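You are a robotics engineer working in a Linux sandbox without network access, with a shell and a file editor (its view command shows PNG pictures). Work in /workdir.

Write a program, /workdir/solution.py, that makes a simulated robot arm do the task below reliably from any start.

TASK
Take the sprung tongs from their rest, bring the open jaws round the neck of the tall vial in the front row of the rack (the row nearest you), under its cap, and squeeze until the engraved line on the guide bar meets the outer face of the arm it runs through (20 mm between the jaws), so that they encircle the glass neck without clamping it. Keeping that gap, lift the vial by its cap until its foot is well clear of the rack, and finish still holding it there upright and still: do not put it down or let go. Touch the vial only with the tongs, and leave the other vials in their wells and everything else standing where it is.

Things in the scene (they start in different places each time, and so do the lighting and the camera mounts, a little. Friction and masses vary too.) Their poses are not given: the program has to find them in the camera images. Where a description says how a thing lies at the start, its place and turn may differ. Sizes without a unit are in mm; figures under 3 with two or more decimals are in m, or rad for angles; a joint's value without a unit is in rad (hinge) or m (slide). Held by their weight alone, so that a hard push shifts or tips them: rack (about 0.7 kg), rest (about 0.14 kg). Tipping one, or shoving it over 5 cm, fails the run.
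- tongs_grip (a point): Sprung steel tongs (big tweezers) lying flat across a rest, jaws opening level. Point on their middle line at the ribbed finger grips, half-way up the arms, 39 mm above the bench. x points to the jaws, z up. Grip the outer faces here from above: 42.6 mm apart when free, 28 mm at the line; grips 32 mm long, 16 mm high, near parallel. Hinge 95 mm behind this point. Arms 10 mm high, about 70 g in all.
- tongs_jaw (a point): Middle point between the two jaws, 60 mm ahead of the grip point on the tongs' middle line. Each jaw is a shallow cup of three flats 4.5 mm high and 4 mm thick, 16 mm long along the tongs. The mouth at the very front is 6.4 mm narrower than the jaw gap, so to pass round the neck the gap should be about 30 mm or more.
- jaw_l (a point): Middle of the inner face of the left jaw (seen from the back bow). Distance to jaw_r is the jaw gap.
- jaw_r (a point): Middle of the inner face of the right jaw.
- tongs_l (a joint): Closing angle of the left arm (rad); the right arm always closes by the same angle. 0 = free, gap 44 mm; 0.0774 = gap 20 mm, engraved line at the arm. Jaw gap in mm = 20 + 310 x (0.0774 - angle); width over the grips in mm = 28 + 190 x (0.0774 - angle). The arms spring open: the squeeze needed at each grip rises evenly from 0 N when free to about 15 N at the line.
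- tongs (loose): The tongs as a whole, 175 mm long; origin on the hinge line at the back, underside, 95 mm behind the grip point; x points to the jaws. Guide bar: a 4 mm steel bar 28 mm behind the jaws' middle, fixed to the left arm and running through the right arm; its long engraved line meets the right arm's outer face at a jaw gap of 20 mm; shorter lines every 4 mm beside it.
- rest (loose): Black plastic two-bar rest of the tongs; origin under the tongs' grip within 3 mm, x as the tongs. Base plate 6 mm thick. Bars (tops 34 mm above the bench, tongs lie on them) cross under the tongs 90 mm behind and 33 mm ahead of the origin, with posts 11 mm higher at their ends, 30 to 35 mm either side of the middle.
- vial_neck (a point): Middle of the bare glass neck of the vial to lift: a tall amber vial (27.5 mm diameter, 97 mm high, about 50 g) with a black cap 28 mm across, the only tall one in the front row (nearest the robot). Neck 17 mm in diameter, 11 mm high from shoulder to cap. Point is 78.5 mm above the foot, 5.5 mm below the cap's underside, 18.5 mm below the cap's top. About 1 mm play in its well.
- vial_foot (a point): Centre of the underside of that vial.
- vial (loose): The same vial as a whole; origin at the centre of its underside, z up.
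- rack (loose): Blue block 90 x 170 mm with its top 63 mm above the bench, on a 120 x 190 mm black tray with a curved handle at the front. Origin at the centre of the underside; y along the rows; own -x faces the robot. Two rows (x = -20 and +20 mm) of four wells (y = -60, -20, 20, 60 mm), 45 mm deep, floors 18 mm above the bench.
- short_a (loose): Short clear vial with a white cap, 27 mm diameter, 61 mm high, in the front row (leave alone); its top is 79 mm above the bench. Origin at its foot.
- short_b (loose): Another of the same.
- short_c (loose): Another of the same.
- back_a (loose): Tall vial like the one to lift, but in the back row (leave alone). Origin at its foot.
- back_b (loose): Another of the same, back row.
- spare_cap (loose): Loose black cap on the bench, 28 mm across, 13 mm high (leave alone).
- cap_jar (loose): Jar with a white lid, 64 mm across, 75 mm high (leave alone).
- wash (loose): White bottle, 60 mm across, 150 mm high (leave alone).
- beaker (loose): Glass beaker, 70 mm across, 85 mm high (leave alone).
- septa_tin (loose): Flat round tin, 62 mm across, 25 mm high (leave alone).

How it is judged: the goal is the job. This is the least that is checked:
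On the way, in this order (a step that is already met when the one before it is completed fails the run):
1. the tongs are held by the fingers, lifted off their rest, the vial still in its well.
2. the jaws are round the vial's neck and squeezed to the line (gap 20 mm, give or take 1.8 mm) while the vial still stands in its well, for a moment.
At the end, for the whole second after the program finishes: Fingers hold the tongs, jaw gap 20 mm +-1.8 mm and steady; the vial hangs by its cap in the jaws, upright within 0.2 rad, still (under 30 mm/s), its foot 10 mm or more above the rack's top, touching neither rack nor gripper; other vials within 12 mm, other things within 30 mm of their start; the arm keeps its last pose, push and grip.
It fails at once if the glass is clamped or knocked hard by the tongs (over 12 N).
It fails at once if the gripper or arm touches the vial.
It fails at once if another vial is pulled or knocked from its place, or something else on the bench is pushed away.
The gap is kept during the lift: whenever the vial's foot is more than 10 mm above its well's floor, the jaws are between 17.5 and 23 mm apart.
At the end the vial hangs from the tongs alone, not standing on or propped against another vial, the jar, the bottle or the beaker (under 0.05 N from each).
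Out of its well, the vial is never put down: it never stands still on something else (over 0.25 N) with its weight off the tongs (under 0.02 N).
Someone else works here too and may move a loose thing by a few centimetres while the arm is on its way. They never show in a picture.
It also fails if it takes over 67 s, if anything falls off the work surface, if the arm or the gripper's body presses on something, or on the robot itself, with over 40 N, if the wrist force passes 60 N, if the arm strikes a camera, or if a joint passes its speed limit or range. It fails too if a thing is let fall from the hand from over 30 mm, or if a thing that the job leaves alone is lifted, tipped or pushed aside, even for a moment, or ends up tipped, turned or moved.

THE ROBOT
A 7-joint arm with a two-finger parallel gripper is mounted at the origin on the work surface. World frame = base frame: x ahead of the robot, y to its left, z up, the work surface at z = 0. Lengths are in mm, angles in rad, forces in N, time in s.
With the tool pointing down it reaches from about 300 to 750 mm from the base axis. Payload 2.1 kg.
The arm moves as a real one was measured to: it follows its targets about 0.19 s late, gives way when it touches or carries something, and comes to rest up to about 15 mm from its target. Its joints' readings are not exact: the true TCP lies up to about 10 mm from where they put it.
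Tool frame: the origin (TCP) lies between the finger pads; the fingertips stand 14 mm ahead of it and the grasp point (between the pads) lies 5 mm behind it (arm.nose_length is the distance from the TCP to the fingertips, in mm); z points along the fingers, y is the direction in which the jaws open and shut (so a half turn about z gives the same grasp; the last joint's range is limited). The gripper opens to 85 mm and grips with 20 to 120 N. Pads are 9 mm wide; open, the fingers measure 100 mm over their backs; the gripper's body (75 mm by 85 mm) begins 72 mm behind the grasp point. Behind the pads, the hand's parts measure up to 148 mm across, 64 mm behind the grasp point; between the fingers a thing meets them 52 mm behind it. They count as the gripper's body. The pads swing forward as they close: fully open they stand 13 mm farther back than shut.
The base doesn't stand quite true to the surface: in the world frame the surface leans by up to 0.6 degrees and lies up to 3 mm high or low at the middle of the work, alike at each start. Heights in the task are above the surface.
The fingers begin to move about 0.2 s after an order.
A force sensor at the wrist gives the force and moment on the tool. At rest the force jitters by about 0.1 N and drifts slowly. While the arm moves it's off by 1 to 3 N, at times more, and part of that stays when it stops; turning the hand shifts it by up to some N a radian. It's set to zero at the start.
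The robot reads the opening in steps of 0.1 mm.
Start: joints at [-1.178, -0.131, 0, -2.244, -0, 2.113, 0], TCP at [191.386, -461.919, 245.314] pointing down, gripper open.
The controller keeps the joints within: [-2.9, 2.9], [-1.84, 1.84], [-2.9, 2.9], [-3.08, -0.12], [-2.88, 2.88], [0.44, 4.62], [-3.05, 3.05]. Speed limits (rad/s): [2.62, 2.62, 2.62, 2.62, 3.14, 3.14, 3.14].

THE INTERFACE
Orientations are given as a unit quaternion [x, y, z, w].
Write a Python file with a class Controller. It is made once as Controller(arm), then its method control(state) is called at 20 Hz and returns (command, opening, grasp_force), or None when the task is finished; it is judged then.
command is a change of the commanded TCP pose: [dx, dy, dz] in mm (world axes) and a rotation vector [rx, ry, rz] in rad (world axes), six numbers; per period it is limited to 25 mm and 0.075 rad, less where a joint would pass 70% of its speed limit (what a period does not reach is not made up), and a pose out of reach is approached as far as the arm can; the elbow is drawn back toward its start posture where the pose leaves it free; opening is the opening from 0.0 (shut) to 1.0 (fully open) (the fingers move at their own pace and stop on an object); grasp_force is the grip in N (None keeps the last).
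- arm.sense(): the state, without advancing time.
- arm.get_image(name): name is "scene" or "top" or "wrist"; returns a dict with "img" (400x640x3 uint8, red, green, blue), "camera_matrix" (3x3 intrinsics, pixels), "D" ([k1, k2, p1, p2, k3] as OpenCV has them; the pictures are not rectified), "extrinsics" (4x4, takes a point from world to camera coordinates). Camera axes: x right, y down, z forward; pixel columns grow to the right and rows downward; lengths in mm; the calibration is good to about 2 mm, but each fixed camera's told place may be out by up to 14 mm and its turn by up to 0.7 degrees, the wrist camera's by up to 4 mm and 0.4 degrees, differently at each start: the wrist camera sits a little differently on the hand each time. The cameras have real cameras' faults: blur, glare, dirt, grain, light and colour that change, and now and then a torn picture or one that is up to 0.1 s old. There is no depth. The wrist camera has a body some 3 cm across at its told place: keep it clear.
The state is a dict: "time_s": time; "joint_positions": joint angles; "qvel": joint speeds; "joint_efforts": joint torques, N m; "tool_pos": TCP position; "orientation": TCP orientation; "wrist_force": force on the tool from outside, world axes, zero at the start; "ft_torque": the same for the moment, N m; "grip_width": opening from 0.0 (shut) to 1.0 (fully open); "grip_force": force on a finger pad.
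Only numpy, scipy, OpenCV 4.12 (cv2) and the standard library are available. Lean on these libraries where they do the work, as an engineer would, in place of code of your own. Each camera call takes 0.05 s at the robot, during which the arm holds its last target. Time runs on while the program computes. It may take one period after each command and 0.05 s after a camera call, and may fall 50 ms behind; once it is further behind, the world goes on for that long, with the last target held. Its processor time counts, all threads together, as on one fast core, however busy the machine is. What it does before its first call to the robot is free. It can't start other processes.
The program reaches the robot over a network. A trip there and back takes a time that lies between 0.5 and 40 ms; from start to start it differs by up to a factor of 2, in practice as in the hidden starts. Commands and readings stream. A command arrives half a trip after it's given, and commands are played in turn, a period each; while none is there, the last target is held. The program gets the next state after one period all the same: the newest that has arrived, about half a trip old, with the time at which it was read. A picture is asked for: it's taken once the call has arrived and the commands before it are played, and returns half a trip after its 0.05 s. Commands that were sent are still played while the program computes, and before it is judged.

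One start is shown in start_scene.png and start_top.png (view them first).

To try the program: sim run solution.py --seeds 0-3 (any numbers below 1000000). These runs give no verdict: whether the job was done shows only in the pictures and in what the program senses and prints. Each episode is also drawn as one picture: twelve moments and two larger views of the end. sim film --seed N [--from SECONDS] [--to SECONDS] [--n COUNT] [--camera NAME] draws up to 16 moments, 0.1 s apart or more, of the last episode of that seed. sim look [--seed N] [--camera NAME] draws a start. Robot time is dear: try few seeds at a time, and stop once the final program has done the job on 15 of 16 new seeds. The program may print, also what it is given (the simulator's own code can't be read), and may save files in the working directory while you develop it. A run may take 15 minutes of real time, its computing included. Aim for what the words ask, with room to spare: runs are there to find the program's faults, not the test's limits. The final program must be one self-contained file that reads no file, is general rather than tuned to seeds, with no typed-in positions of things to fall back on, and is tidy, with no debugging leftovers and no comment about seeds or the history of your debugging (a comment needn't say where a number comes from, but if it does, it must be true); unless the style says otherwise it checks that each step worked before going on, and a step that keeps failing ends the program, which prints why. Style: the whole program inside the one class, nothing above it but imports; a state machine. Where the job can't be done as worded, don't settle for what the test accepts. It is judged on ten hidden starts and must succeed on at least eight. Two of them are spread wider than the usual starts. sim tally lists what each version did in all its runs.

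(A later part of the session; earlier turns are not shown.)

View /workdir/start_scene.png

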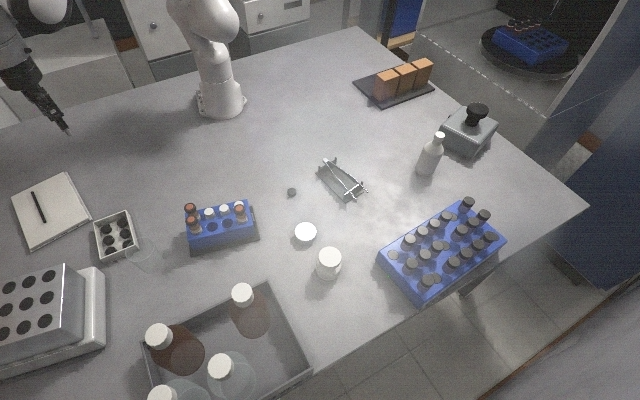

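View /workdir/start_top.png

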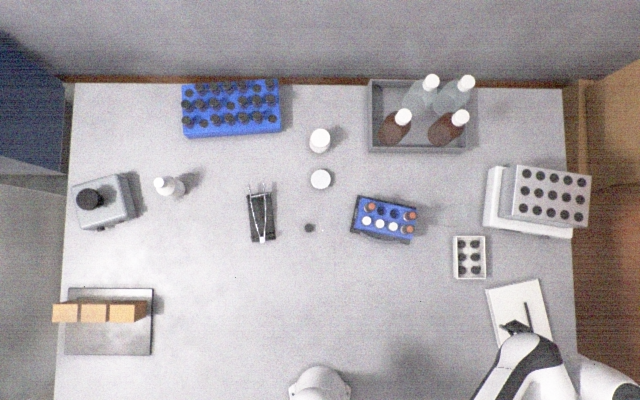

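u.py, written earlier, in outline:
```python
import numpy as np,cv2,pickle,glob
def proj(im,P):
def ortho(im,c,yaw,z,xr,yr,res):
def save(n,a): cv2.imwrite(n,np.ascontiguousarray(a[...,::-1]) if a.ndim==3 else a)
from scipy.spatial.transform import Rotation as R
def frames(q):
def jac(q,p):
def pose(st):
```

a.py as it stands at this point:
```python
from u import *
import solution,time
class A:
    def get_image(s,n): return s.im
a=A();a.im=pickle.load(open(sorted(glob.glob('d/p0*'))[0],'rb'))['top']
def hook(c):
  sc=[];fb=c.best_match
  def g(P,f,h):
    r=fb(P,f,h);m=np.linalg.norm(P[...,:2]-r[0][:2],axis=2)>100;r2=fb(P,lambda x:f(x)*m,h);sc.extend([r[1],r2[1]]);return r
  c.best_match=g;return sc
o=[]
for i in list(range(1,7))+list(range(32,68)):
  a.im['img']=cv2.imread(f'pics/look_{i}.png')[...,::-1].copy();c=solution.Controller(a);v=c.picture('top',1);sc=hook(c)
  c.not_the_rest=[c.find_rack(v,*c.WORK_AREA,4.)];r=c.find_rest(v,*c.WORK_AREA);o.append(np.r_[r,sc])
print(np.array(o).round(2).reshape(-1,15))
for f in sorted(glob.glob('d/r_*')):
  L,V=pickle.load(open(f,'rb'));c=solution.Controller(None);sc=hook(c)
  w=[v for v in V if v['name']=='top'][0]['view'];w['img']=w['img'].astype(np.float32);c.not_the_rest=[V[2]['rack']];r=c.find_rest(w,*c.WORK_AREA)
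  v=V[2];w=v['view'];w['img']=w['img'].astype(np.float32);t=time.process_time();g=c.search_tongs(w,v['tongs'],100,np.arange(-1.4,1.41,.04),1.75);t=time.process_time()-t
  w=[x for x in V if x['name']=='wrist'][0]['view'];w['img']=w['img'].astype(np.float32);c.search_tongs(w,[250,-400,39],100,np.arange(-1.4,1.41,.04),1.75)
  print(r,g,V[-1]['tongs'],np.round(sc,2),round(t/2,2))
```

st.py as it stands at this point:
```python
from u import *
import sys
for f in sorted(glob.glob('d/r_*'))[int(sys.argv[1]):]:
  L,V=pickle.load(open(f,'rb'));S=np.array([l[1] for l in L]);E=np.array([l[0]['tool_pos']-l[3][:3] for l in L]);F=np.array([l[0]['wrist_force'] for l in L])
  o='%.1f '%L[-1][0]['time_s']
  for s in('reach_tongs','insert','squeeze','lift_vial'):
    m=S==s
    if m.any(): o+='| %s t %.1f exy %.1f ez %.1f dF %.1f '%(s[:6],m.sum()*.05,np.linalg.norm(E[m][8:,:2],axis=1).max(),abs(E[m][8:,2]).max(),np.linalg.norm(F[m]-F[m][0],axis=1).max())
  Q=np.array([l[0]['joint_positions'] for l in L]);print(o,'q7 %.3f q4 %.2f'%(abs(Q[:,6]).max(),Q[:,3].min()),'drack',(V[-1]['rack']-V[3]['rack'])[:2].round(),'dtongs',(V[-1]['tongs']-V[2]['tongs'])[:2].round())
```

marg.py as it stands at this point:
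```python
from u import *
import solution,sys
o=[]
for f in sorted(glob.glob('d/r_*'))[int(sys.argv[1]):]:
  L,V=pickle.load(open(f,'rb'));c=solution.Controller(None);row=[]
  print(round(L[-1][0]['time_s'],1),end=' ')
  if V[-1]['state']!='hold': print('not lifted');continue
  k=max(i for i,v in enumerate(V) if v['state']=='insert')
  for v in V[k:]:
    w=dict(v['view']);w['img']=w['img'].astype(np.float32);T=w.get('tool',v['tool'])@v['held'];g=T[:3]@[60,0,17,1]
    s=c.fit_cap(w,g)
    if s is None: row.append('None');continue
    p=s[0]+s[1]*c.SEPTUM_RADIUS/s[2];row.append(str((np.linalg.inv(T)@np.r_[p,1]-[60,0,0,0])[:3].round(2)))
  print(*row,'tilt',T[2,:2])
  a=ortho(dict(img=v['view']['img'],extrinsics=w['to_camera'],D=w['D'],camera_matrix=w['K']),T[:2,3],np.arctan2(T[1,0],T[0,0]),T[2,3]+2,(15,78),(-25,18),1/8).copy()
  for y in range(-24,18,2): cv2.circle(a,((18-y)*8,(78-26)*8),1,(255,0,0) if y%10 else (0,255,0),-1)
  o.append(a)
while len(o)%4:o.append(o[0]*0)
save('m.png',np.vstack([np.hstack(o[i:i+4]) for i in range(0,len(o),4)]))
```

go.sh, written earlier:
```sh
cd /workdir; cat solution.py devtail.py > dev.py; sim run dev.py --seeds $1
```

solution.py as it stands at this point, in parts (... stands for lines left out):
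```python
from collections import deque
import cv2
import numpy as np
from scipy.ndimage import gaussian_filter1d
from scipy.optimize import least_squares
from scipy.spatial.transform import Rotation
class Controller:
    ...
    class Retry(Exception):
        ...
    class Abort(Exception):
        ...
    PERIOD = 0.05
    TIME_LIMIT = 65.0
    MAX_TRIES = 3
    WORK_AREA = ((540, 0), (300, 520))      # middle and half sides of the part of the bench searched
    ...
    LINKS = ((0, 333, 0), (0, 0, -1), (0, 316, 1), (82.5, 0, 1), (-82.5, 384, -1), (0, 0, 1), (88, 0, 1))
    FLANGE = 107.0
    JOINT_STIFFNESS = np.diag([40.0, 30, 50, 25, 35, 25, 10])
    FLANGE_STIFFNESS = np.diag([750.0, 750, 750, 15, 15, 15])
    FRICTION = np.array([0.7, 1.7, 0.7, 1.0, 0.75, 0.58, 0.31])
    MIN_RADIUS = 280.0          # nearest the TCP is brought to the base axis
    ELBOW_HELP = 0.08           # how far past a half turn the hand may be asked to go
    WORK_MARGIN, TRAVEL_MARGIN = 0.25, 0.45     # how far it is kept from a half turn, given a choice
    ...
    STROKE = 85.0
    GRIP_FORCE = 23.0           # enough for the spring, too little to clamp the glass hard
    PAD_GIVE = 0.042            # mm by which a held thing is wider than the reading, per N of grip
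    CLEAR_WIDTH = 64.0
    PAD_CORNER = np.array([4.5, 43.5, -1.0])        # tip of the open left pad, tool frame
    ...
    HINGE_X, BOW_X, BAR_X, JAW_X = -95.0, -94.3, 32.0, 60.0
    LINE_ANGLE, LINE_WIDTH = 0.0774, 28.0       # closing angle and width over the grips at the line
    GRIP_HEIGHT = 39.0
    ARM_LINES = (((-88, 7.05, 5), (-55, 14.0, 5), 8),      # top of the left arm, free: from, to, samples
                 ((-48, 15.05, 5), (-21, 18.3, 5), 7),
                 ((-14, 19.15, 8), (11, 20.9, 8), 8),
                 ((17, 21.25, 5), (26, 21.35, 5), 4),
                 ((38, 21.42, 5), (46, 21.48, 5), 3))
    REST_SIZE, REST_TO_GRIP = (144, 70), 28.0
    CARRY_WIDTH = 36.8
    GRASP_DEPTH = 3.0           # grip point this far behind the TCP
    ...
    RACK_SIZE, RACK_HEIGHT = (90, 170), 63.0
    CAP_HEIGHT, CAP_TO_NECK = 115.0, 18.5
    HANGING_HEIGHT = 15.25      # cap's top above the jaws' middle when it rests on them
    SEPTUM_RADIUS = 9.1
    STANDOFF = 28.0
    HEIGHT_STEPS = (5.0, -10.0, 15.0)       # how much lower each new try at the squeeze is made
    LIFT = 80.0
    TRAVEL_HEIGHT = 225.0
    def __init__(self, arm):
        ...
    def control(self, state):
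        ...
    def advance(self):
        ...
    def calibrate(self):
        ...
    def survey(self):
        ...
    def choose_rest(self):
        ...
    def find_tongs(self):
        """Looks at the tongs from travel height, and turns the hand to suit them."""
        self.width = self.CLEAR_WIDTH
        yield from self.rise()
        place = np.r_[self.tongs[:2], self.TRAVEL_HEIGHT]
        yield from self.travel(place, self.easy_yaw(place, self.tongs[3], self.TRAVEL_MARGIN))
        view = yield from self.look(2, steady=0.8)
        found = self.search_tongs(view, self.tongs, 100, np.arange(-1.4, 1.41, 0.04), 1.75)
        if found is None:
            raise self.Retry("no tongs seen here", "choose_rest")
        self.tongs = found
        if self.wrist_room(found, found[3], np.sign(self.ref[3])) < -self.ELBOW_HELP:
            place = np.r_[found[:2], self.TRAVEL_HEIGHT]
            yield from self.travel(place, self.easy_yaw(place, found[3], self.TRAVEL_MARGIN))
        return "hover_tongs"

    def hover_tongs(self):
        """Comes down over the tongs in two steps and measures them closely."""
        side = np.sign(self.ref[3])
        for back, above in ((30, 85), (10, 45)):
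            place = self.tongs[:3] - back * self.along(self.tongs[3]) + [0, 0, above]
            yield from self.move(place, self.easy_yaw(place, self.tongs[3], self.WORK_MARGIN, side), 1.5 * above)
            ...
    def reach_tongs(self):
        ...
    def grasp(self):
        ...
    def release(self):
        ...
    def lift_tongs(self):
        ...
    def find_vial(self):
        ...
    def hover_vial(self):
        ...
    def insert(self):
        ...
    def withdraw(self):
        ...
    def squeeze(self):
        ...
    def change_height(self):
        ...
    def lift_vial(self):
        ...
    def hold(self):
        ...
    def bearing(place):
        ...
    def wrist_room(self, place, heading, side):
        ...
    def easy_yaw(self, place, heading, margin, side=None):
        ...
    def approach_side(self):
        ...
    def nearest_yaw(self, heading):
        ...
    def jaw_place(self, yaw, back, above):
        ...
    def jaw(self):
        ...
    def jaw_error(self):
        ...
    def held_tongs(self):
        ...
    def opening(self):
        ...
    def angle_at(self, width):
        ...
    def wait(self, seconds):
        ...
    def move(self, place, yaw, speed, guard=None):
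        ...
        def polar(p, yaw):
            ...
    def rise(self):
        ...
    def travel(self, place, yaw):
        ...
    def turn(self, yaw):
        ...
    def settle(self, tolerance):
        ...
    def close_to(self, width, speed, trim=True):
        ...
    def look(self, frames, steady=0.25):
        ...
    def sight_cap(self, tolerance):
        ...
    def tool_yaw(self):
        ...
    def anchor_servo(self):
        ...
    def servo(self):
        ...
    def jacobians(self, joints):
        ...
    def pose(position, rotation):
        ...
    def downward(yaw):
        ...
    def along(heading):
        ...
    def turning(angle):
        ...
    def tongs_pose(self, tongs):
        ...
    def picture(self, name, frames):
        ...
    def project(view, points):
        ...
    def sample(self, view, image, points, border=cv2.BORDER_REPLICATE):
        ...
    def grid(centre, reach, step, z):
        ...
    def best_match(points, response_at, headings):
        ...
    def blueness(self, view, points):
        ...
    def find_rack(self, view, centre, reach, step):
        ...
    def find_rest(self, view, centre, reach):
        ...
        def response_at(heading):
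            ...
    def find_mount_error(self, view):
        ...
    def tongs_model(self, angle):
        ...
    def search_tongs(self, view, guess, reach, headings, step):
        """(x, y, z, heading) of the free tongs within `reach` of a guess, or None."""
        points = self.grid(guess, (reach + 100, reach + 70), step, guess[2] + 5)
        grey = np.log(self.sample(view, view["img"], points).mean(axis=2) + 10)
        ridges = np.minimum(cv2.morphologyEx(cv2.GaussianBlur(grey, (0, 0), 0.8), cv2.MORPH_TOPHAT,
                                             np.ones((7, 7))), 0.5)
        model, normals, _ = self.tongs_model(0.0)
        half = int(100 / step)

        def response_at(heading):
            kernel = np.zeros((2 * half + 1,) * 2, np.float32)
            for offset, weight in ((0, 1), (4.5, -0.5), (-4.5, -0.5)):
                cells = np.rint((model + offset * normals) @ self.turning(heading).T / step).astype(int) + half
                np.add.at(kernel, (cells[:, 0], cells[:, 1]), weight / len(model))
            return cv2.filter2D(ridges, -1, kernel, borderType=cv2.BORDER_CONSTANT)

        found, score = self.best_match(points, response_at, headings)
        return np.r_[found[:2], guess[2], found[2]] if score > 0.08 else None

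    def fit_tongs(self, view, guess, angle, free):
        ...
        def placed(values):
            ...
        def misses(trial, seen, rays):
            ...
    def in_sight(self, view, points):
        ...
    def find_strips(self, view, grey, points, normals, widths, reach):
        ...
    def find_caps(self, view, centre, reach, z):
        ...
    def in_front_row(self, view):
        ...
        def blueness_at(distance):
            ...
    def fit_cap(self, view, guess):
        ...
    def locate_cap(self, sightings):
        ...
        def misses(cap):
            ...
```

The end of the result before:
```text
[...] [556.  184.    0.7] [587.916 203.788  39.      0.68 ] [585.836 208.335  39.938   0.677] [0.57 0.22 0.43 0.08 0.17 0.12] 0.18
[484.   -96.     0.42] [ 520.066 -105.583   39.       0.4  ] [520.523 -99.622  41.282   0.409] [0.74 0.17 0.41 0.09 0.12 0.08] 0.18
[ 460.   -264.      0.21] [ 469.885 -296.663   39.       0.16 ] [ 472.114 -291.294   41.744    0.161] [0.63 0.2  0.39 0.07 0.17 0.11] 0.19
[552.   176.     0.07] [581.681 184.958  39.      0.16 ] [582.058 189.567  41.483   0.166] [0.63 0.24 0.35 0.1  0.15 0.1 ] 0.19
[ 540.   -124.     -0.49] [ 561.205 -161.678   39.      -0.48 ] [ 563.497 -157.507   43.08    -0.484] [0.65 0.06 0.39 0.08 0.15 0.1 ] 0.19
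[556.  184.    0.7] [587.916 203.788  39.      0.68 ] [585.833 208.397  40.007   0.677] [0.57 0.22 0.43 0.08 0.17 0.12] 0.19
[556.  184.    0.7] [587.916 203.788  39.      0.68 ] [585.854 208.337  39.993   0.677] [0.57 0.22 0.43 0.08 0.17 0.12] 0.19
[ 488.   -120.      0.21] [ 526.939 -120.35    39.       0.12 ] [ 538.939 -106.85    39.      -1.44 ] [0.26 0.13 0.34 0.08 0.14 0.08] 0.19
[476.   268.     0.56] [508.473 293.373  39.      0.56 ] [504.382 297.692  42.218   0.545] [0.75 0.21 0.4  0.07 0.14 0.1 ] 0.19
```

```bash
cd /workdir; sed -i 's/if score > 0.08 else None/if score > 0.2 else None/' solution.py; cat > a.py <<'E'
from u import *
import solution
o=[]
for f in sorted(glob.glob('d/r_*')):
  L,V=pickle.load(open(f,'rb'));c=solution.Controller(None);fb=c.best_match
  def g(*k): r=fb(*k);o.append(r[1]);return r
  c.best_match=g
  for v in [v for v in V if v['state']=='hover_tongs'][:2]:
    w=v['view'];w['img']=w['img'].astype(np.float32);c.search_tongs(w,v['tongs'],50,v['tongs'][3]+np.arange(-.3,.31,.025),1.25)
print(np.round(o,2))
E
python3 a.py; bash go.sh 209,211 > o.txt; grep -v '^      ' o.txt|cut -c1-130; python3 st.py -2; python3 marg.py -2
```

```text
[0.44 0.42 0.43 0.44 0.45 0.45 0.41 0.42 0.45 0.42 0.45 0.44 0.42 0.41 0.42 0.42 0.43 0.42 0.43 0.41 0.42 0.4  0.46 0.45 0.44 0.44 0.4  0.39 0.4  0.38 0.43
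 0.44 0.41 0.44 0.46 0.45 0.12 0.14 0.44 0.44]
seed 209: ran (43.05 s, 0.41 s of it while the program computed)
  peaks (forces smoothed over 0.04 s; joint_speed as a share of its limit): {'wrist_N': 2.49, 'joint_speed': 0.32}
  printed:
    0.0 calibrate w 84.98/85.00 F 0.0 q7 -0.000 [0. 0. 0.]
    0.3 survey w 84.98/85.00 F 0.0 q7 -0.000 [-0.04 -0.06  0.02]
    0.5 choose_rest w 84.98/85.00 F 0.0 q7 0.000 [-0.18 -0.09  0.18]
    0.7 find_tongs w 84.98/64.00 F 0.0 q7 0.000 [ 0.04 -0.1   0.1 ]
    5.0 hover_tongs w 63.95/64.00 F 0.0 q7 2.731 [ 1.   -0.35 -0.01]
    10.5 reach_tongs w 63.95/64.00 F 0.0 q7 3.036 [ 1.18 -0.87  0.21]
    12.9 grasp w 63.95/61.71 F 0.0 q7 2.995 [ 1.63 -0.78  0.08]
    14.5 lift_tongs w 37.19/36.80 F 5.8 q7 2.993 [ 1.32 -0.71  1.69]
    16.4 find_vial w 37.18/36.80 F 5.6 q7 2.993 [ 1.5  -0.56 -0.9 ]
    20.7 hover_vial w 37.18/36.80 F 5.6 q7 2.786 [ 1.3  -1.03 -0.69]
    26.9 insert w 37.18/36.80 F 5.6 q7 2.887 [ 1.2  -1.48 -0.63]
    32.8 squeeze w 37.18/36.40 F 5.6 q7 2.887 [ 1.18 -1.54 -0.73]
    35.5 lift_vial w 28.12/27.17 F 14.9 q7 2.888 [ 1.06 -1.52 -0.66]
    40.2 hold w 28.12/27.17 F 14.9 q7 2.890 [ 1.1  -1.39 -1.22]
    the vial hangs in the tongs
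    41.6 done w 28.12/27.17 F 14.9 q7 2.890 [ 1.32 -1.54 -1.14]
seed 211: ran (40.53 s, 0.42 s of it while the program computed)
  peaks (forces smoothed over 0.04 s; joint_speed as a share of its limit): {'wrist_N': 2.51, 'joint_speed': 0.5}
  printed:
    0.0 calibrate w 84.98/85.00 F 0.0 q7 -0.000 [0. 0. 0.]
    0.3 survey w 84.98/85.00 F 0.0 q7 0.000 [ 0.05 -0.09  0.04]
    0.5 choose_rest w 84.98/85.00 F 0.0 q7 -0.000 [ 0.38 -0.31  0.05]
    0.6 find_tongs w 84.98/64.00 F 0.0 q7 0.000 [ 0.11 -0.11  0.17]
    3.9 hover_tongs w 63.95/64.00 F 0.0 q7 2.686 [-0.71 -0.66  0.1 ]
    7.9 reach_tongs w 63.95/64.00 F 0.0 q7 2.805 [-0.69 -0.78  0.17]
    10.3 grasp w 63.95/61.71 F 0.0 q7 2.812 [-0.7  -0.65  0.31]
    11.9 lift_tongs w 37.20/36.80 F 5.8 q7 2.812 [-0.98 -0.57  2.29]
    13.7 find_vial w 37.18/36.80 F 5.6 q7 2.802 [-0.5  -0.62 -0.57]
    21.1 hover_vial w 37.18/36.80 F 5.6 q7 -2.692 [-0.57 -0.8  -0.62]
    26.0 insert w 37.18/36.80 F 5.6 q7 -2.768 [-0.84 -0.87 -0.53]
    30.4 squeeze w 37.18/36.40 F 5.6 q7 -2.783 [-0.75 -0.87 -0.66]
    33.0 lift_vial w 28.14/27.15 F 15.3 q7 -2.784 [-0.7  -0.72 -0.7 ]
    37.7 hold w 28.14/27.15 F 15.3 q7 -2.786 [-0.69 -0.83 -0.8 ]
    the vial hangs in the tongs
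    39.1 done w 28.14/27.15 F 15.3 q7 -2.787 [-0.47 -0.73 -1.32]
seed 209 drawn, picture: /workdir/pics/film_44_209.png
seed 211 drawn, picture: /workdir/pics/film_44_211.png
2 run
41.6 | reach_ t 2.1 exy 2.5 ez 4.4 dF 1.3 | insert t 5.6 exy 2.4 ez 1.0 dF 0.8 | squeez t 2.5 exy 0.4 ez 0.3 dF 0.4 | lift_v t 4.7 exy 0.7 ez 0.9 dF 1.3  q7 3.036 q4 -2.74 drack [-1. -0.] dtongs [ 5. 15.]
39.1 | reach_ t 2.1 exy 1.8 ez 2.7 dF 1.1 | insert t 4.0 exy 1.0 ez 0.6 dF 0.7 | squeez t 2.5 exy 0.3 ez 0.1 dF 0.3 | lift_v t 4.7 exy 0.7 ez 1.4 dF 1.1  q7 2.812 q4 -2.38 drack [17. -1.] dtongs [12. -2.]
41.6 [-0.13  0.12 18.58] [ 0.12  0.47 14.62] [ 0.12  0.47 14.65] tilt [-0.     0.003]
39.1 [ 0.14 -0.58 18.5 ] [ 0.46  0.5  14.79] [ 0.46  0.51 14.75] tilt [0.001 0.002]
```

```bash
cd /workdir; awk 'length>120{print FILENAME": "FNR}' solution.py; sim run solution.py --seeds 300-315 | grep -vE 'drawn|printed' | sed 's/(forces.*limit)//'; cat > fin.py <<'E'
import cv2,glob,numpy as np,sys,os
W=[];T=[];s0=int(sys.argv[1])
for s in range(s0,s0+16):
    a=cv2.imread(max(glob.glob(f'pics/film_*_{s}.png'),key=os.path.getmtime));w=a[675:975,90:440].copy();cv2.putText(w,str(s),(4,18),0,.6,(0,255,255),2);W.append(w)
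    T.append(np.hstack([a[40:190,50:270],a[490:640,950:1170]]))
cv2.imwrite('m0.png',np.vstack([np.hstack(W[i:i+4]) for i in range(0,16,4)]))
cv2.imwrite('m1.png',np.vstack([np.hstack(T[i:i+3]+[T[0]*0]*(3-len(T[i:i+3]))) for i in range(0,16,3)]))
cv2.imwrite('m2.png',np.vstack([np.hstack([cv2.resize(w[205:250,95:225],None,fx=2.7,fy=2.7,interpolation=cv2.INTER_CUBIC) for w in W[i:i+4]]) for i in range(0,16,4)]))
E
python3 fin.py 300
```

View /workdir/m0.png

View /workdir/m1.png

View /workdir/m2.png

```text
seed 300: ran (43.02 s, 0.46 s of it while the program computed)
  peaks : {'wrist_N': 1.76, 'joint_speed': 0.37}
    the vial hangs in the tongs
seed 301: ran (44.06 s, 0.55 s of it while the program computed)
  peaks : {'wrist_N': 2.27, 'joint_speed': 0.37}
    the vial hangs in the tongs
seed 302: ran (44.07 s, 0.48 s of it while the program computed)
  peaks : {'wrist_N': 2.21, 'joint_speed': 0.36}
    the vial hangs in the tongs
seed 303: ran (39.25 s, 0.54 s of it while the program computed)
  peaks : {'wrist_N': 3.32, 'joint_speed': 0.38}
    the vial hangs in the tongs
seed 304: ran (39.38 s, 0.4 s of it while the program computed)
  peaks : {'wrist_N': 2.85, 'joint_speed': 0.31}
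    the vial hangs in the tongs
seed 305: ran (44.33 s, 0.35 s of it while the program computed)
  peaks : {'wrist_N': 2.06, 'joint_speed': 0.37}
    the vial hangs in the tongs
seed 306: ran (42.39 s, 0.43 s of it while the program computed)
  peaks : {'wrist_N': 2.25, 'joint_speed': 0.38}
    the vial hangs in the tongs
seed 307: ran (38.81 s, 0.45 s of it while the program computed)
  peaks : {'wrist_N': 1.71, 'joint_speed': 0.5}
    the vial hangs in the tongs
seed 308: ran (42.66 s, 0.39 s of it while the program computed)
  peaks : {'wrist_N': 2.56, 'joint_speed': 0.36}
    the vial hangs in the tongs
seed 309: ran (41.36 s, 0.38 s of it while the program computed)
  peaks : {'wrist_N': 2.86, 'joint_speed': 0.51}
    the vial hangs in the tongs
seed 310: ran (40.46 s, 0.35 s of it while the program computed)
  peaks : {'wrist_N': 2.8, 'joint_speed': 0.52}
    the vial hangs in the tongs
seed 311: ran (40.74 s, 0.35 s of it while the program computed)
  peaks : {'wrist_N': 3.0, 'joint_speed': 0.52}
    the vial hangs in the tongs
seed 312: ran (40.99 s, 0.46 s of it while the program computed)
  peaks : {'wrist_N': 2.72, 'joint_speed': 0.51}
    the vial hangs in the tongs
seed 313: ran (40.25 s, 0.33 s of it while the program computed)
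  peaks : {'wrist_N': 2.83, 'joint_speed': 0.51}
    the vial hangs in the tongs
seed 314: ran (45.01 s, 0.46 s of it while the program computed)
  peaks : {'wrist_N': 2.11, 'joint_speed': 0.36}
    the vial hangs in the tongs
seed 315: ran (41.28 s, 0.43 s of it while the program computed)
  peaks : {'wrist_N': 3.07, 'joint_speed': 0.49}
    the vial hangs in the tongs
16 run
```

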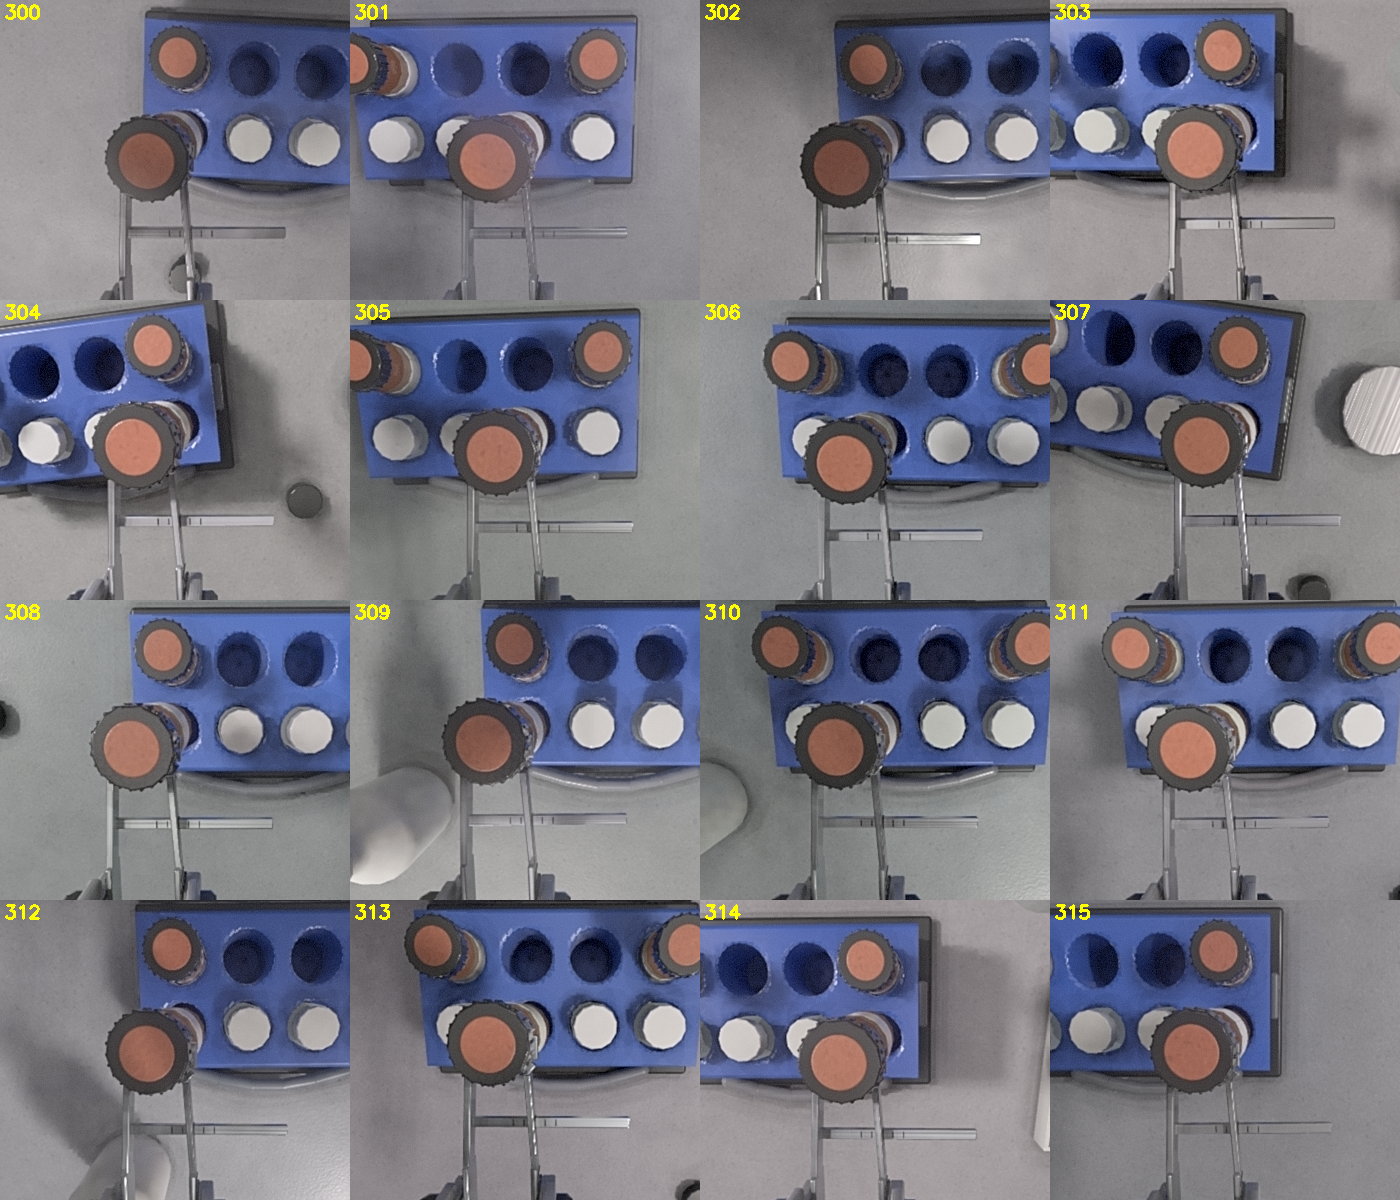

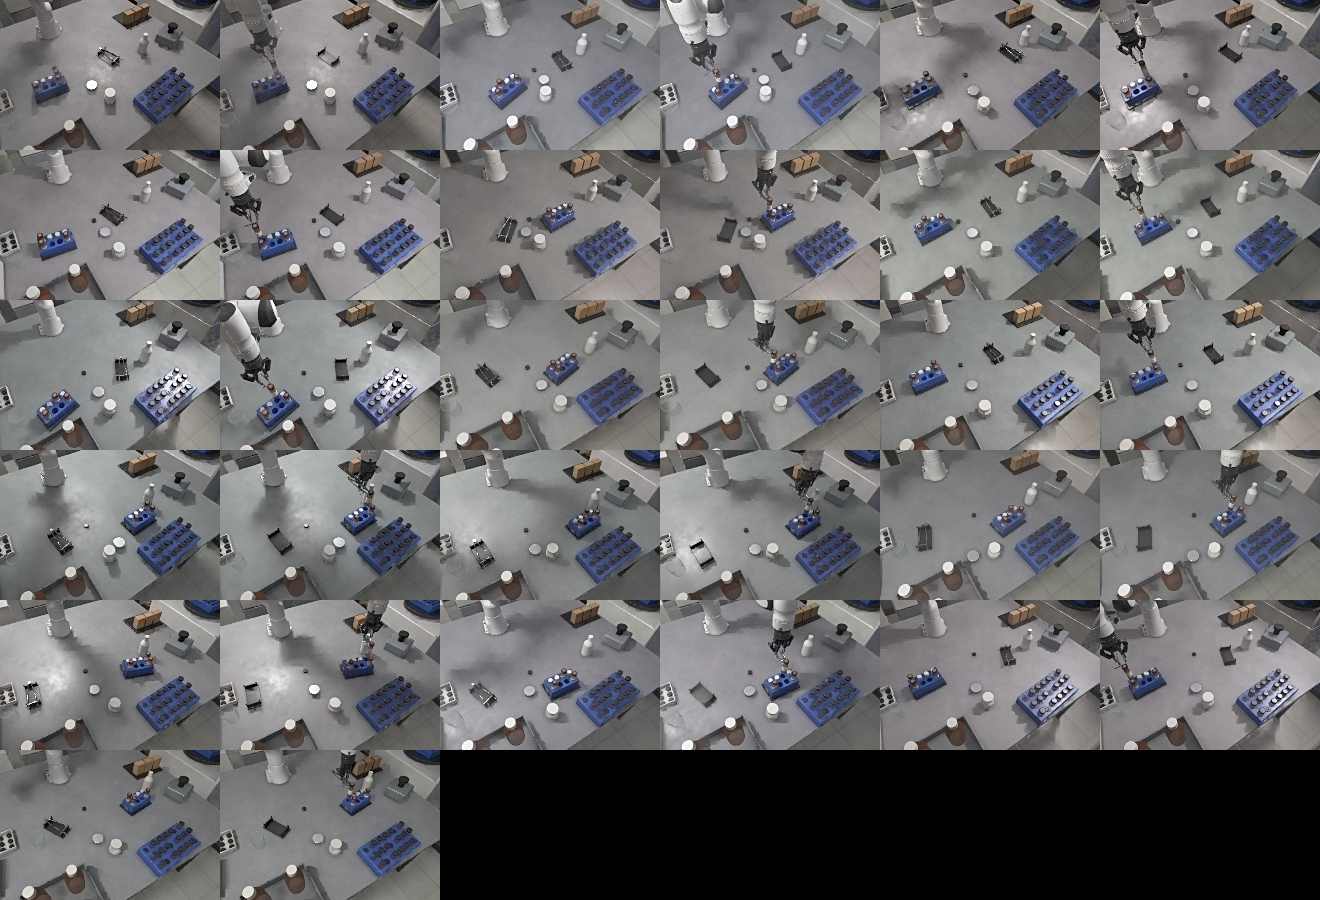

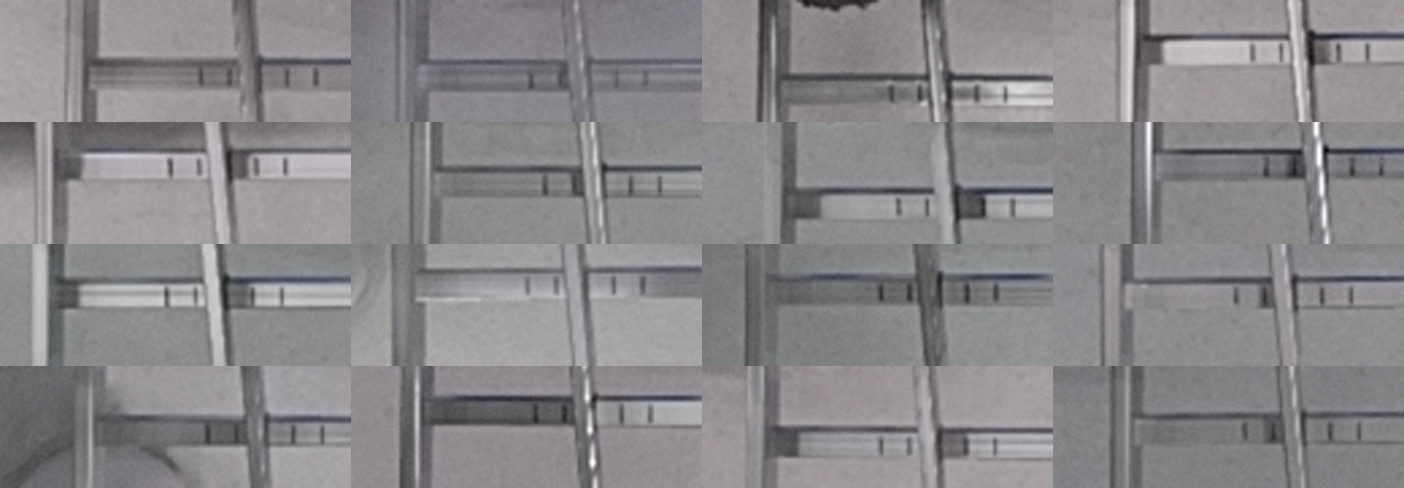

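```bash
cd /workdir; sim film --seed 312 --from 20 --to 41 --n 12 --camera wrist; sim film --seed 312 --from 0 --to 41 --n 4 --camera scene;  sim film --seed 309 --from 0 --to 41 --n 4 --camera scene; ls -t pics | head -3
```

```text
picture: /workdir/pics/part_5_312.png
picture: /workdir/pics/part_6_312.png
picture: /workdir/pics/part_7_309.png
part_7_309.png
part_6_312.png
part_5_312.png
```

View /workdir/pics/part_5_312.png

```bash
cd /workdir; python3 -c "
import cv2,numpy as np
o=[]
for f in('pics/part_6_312.png','pics/part_7_309.png'):
  a=cv2.imread(f);o.append(np.hstack([cv2.resize(a[r*450+80:r*450+260,c*600+320:c*600+450],None,fx=2.7,fy=2.7,interpolation=cv2.INTER_CUBIC) for r in(0,1) for c in(0,1)]))
cv2.imwrite('m.png',np.vstack(o))"
```

View /workdir/m.png

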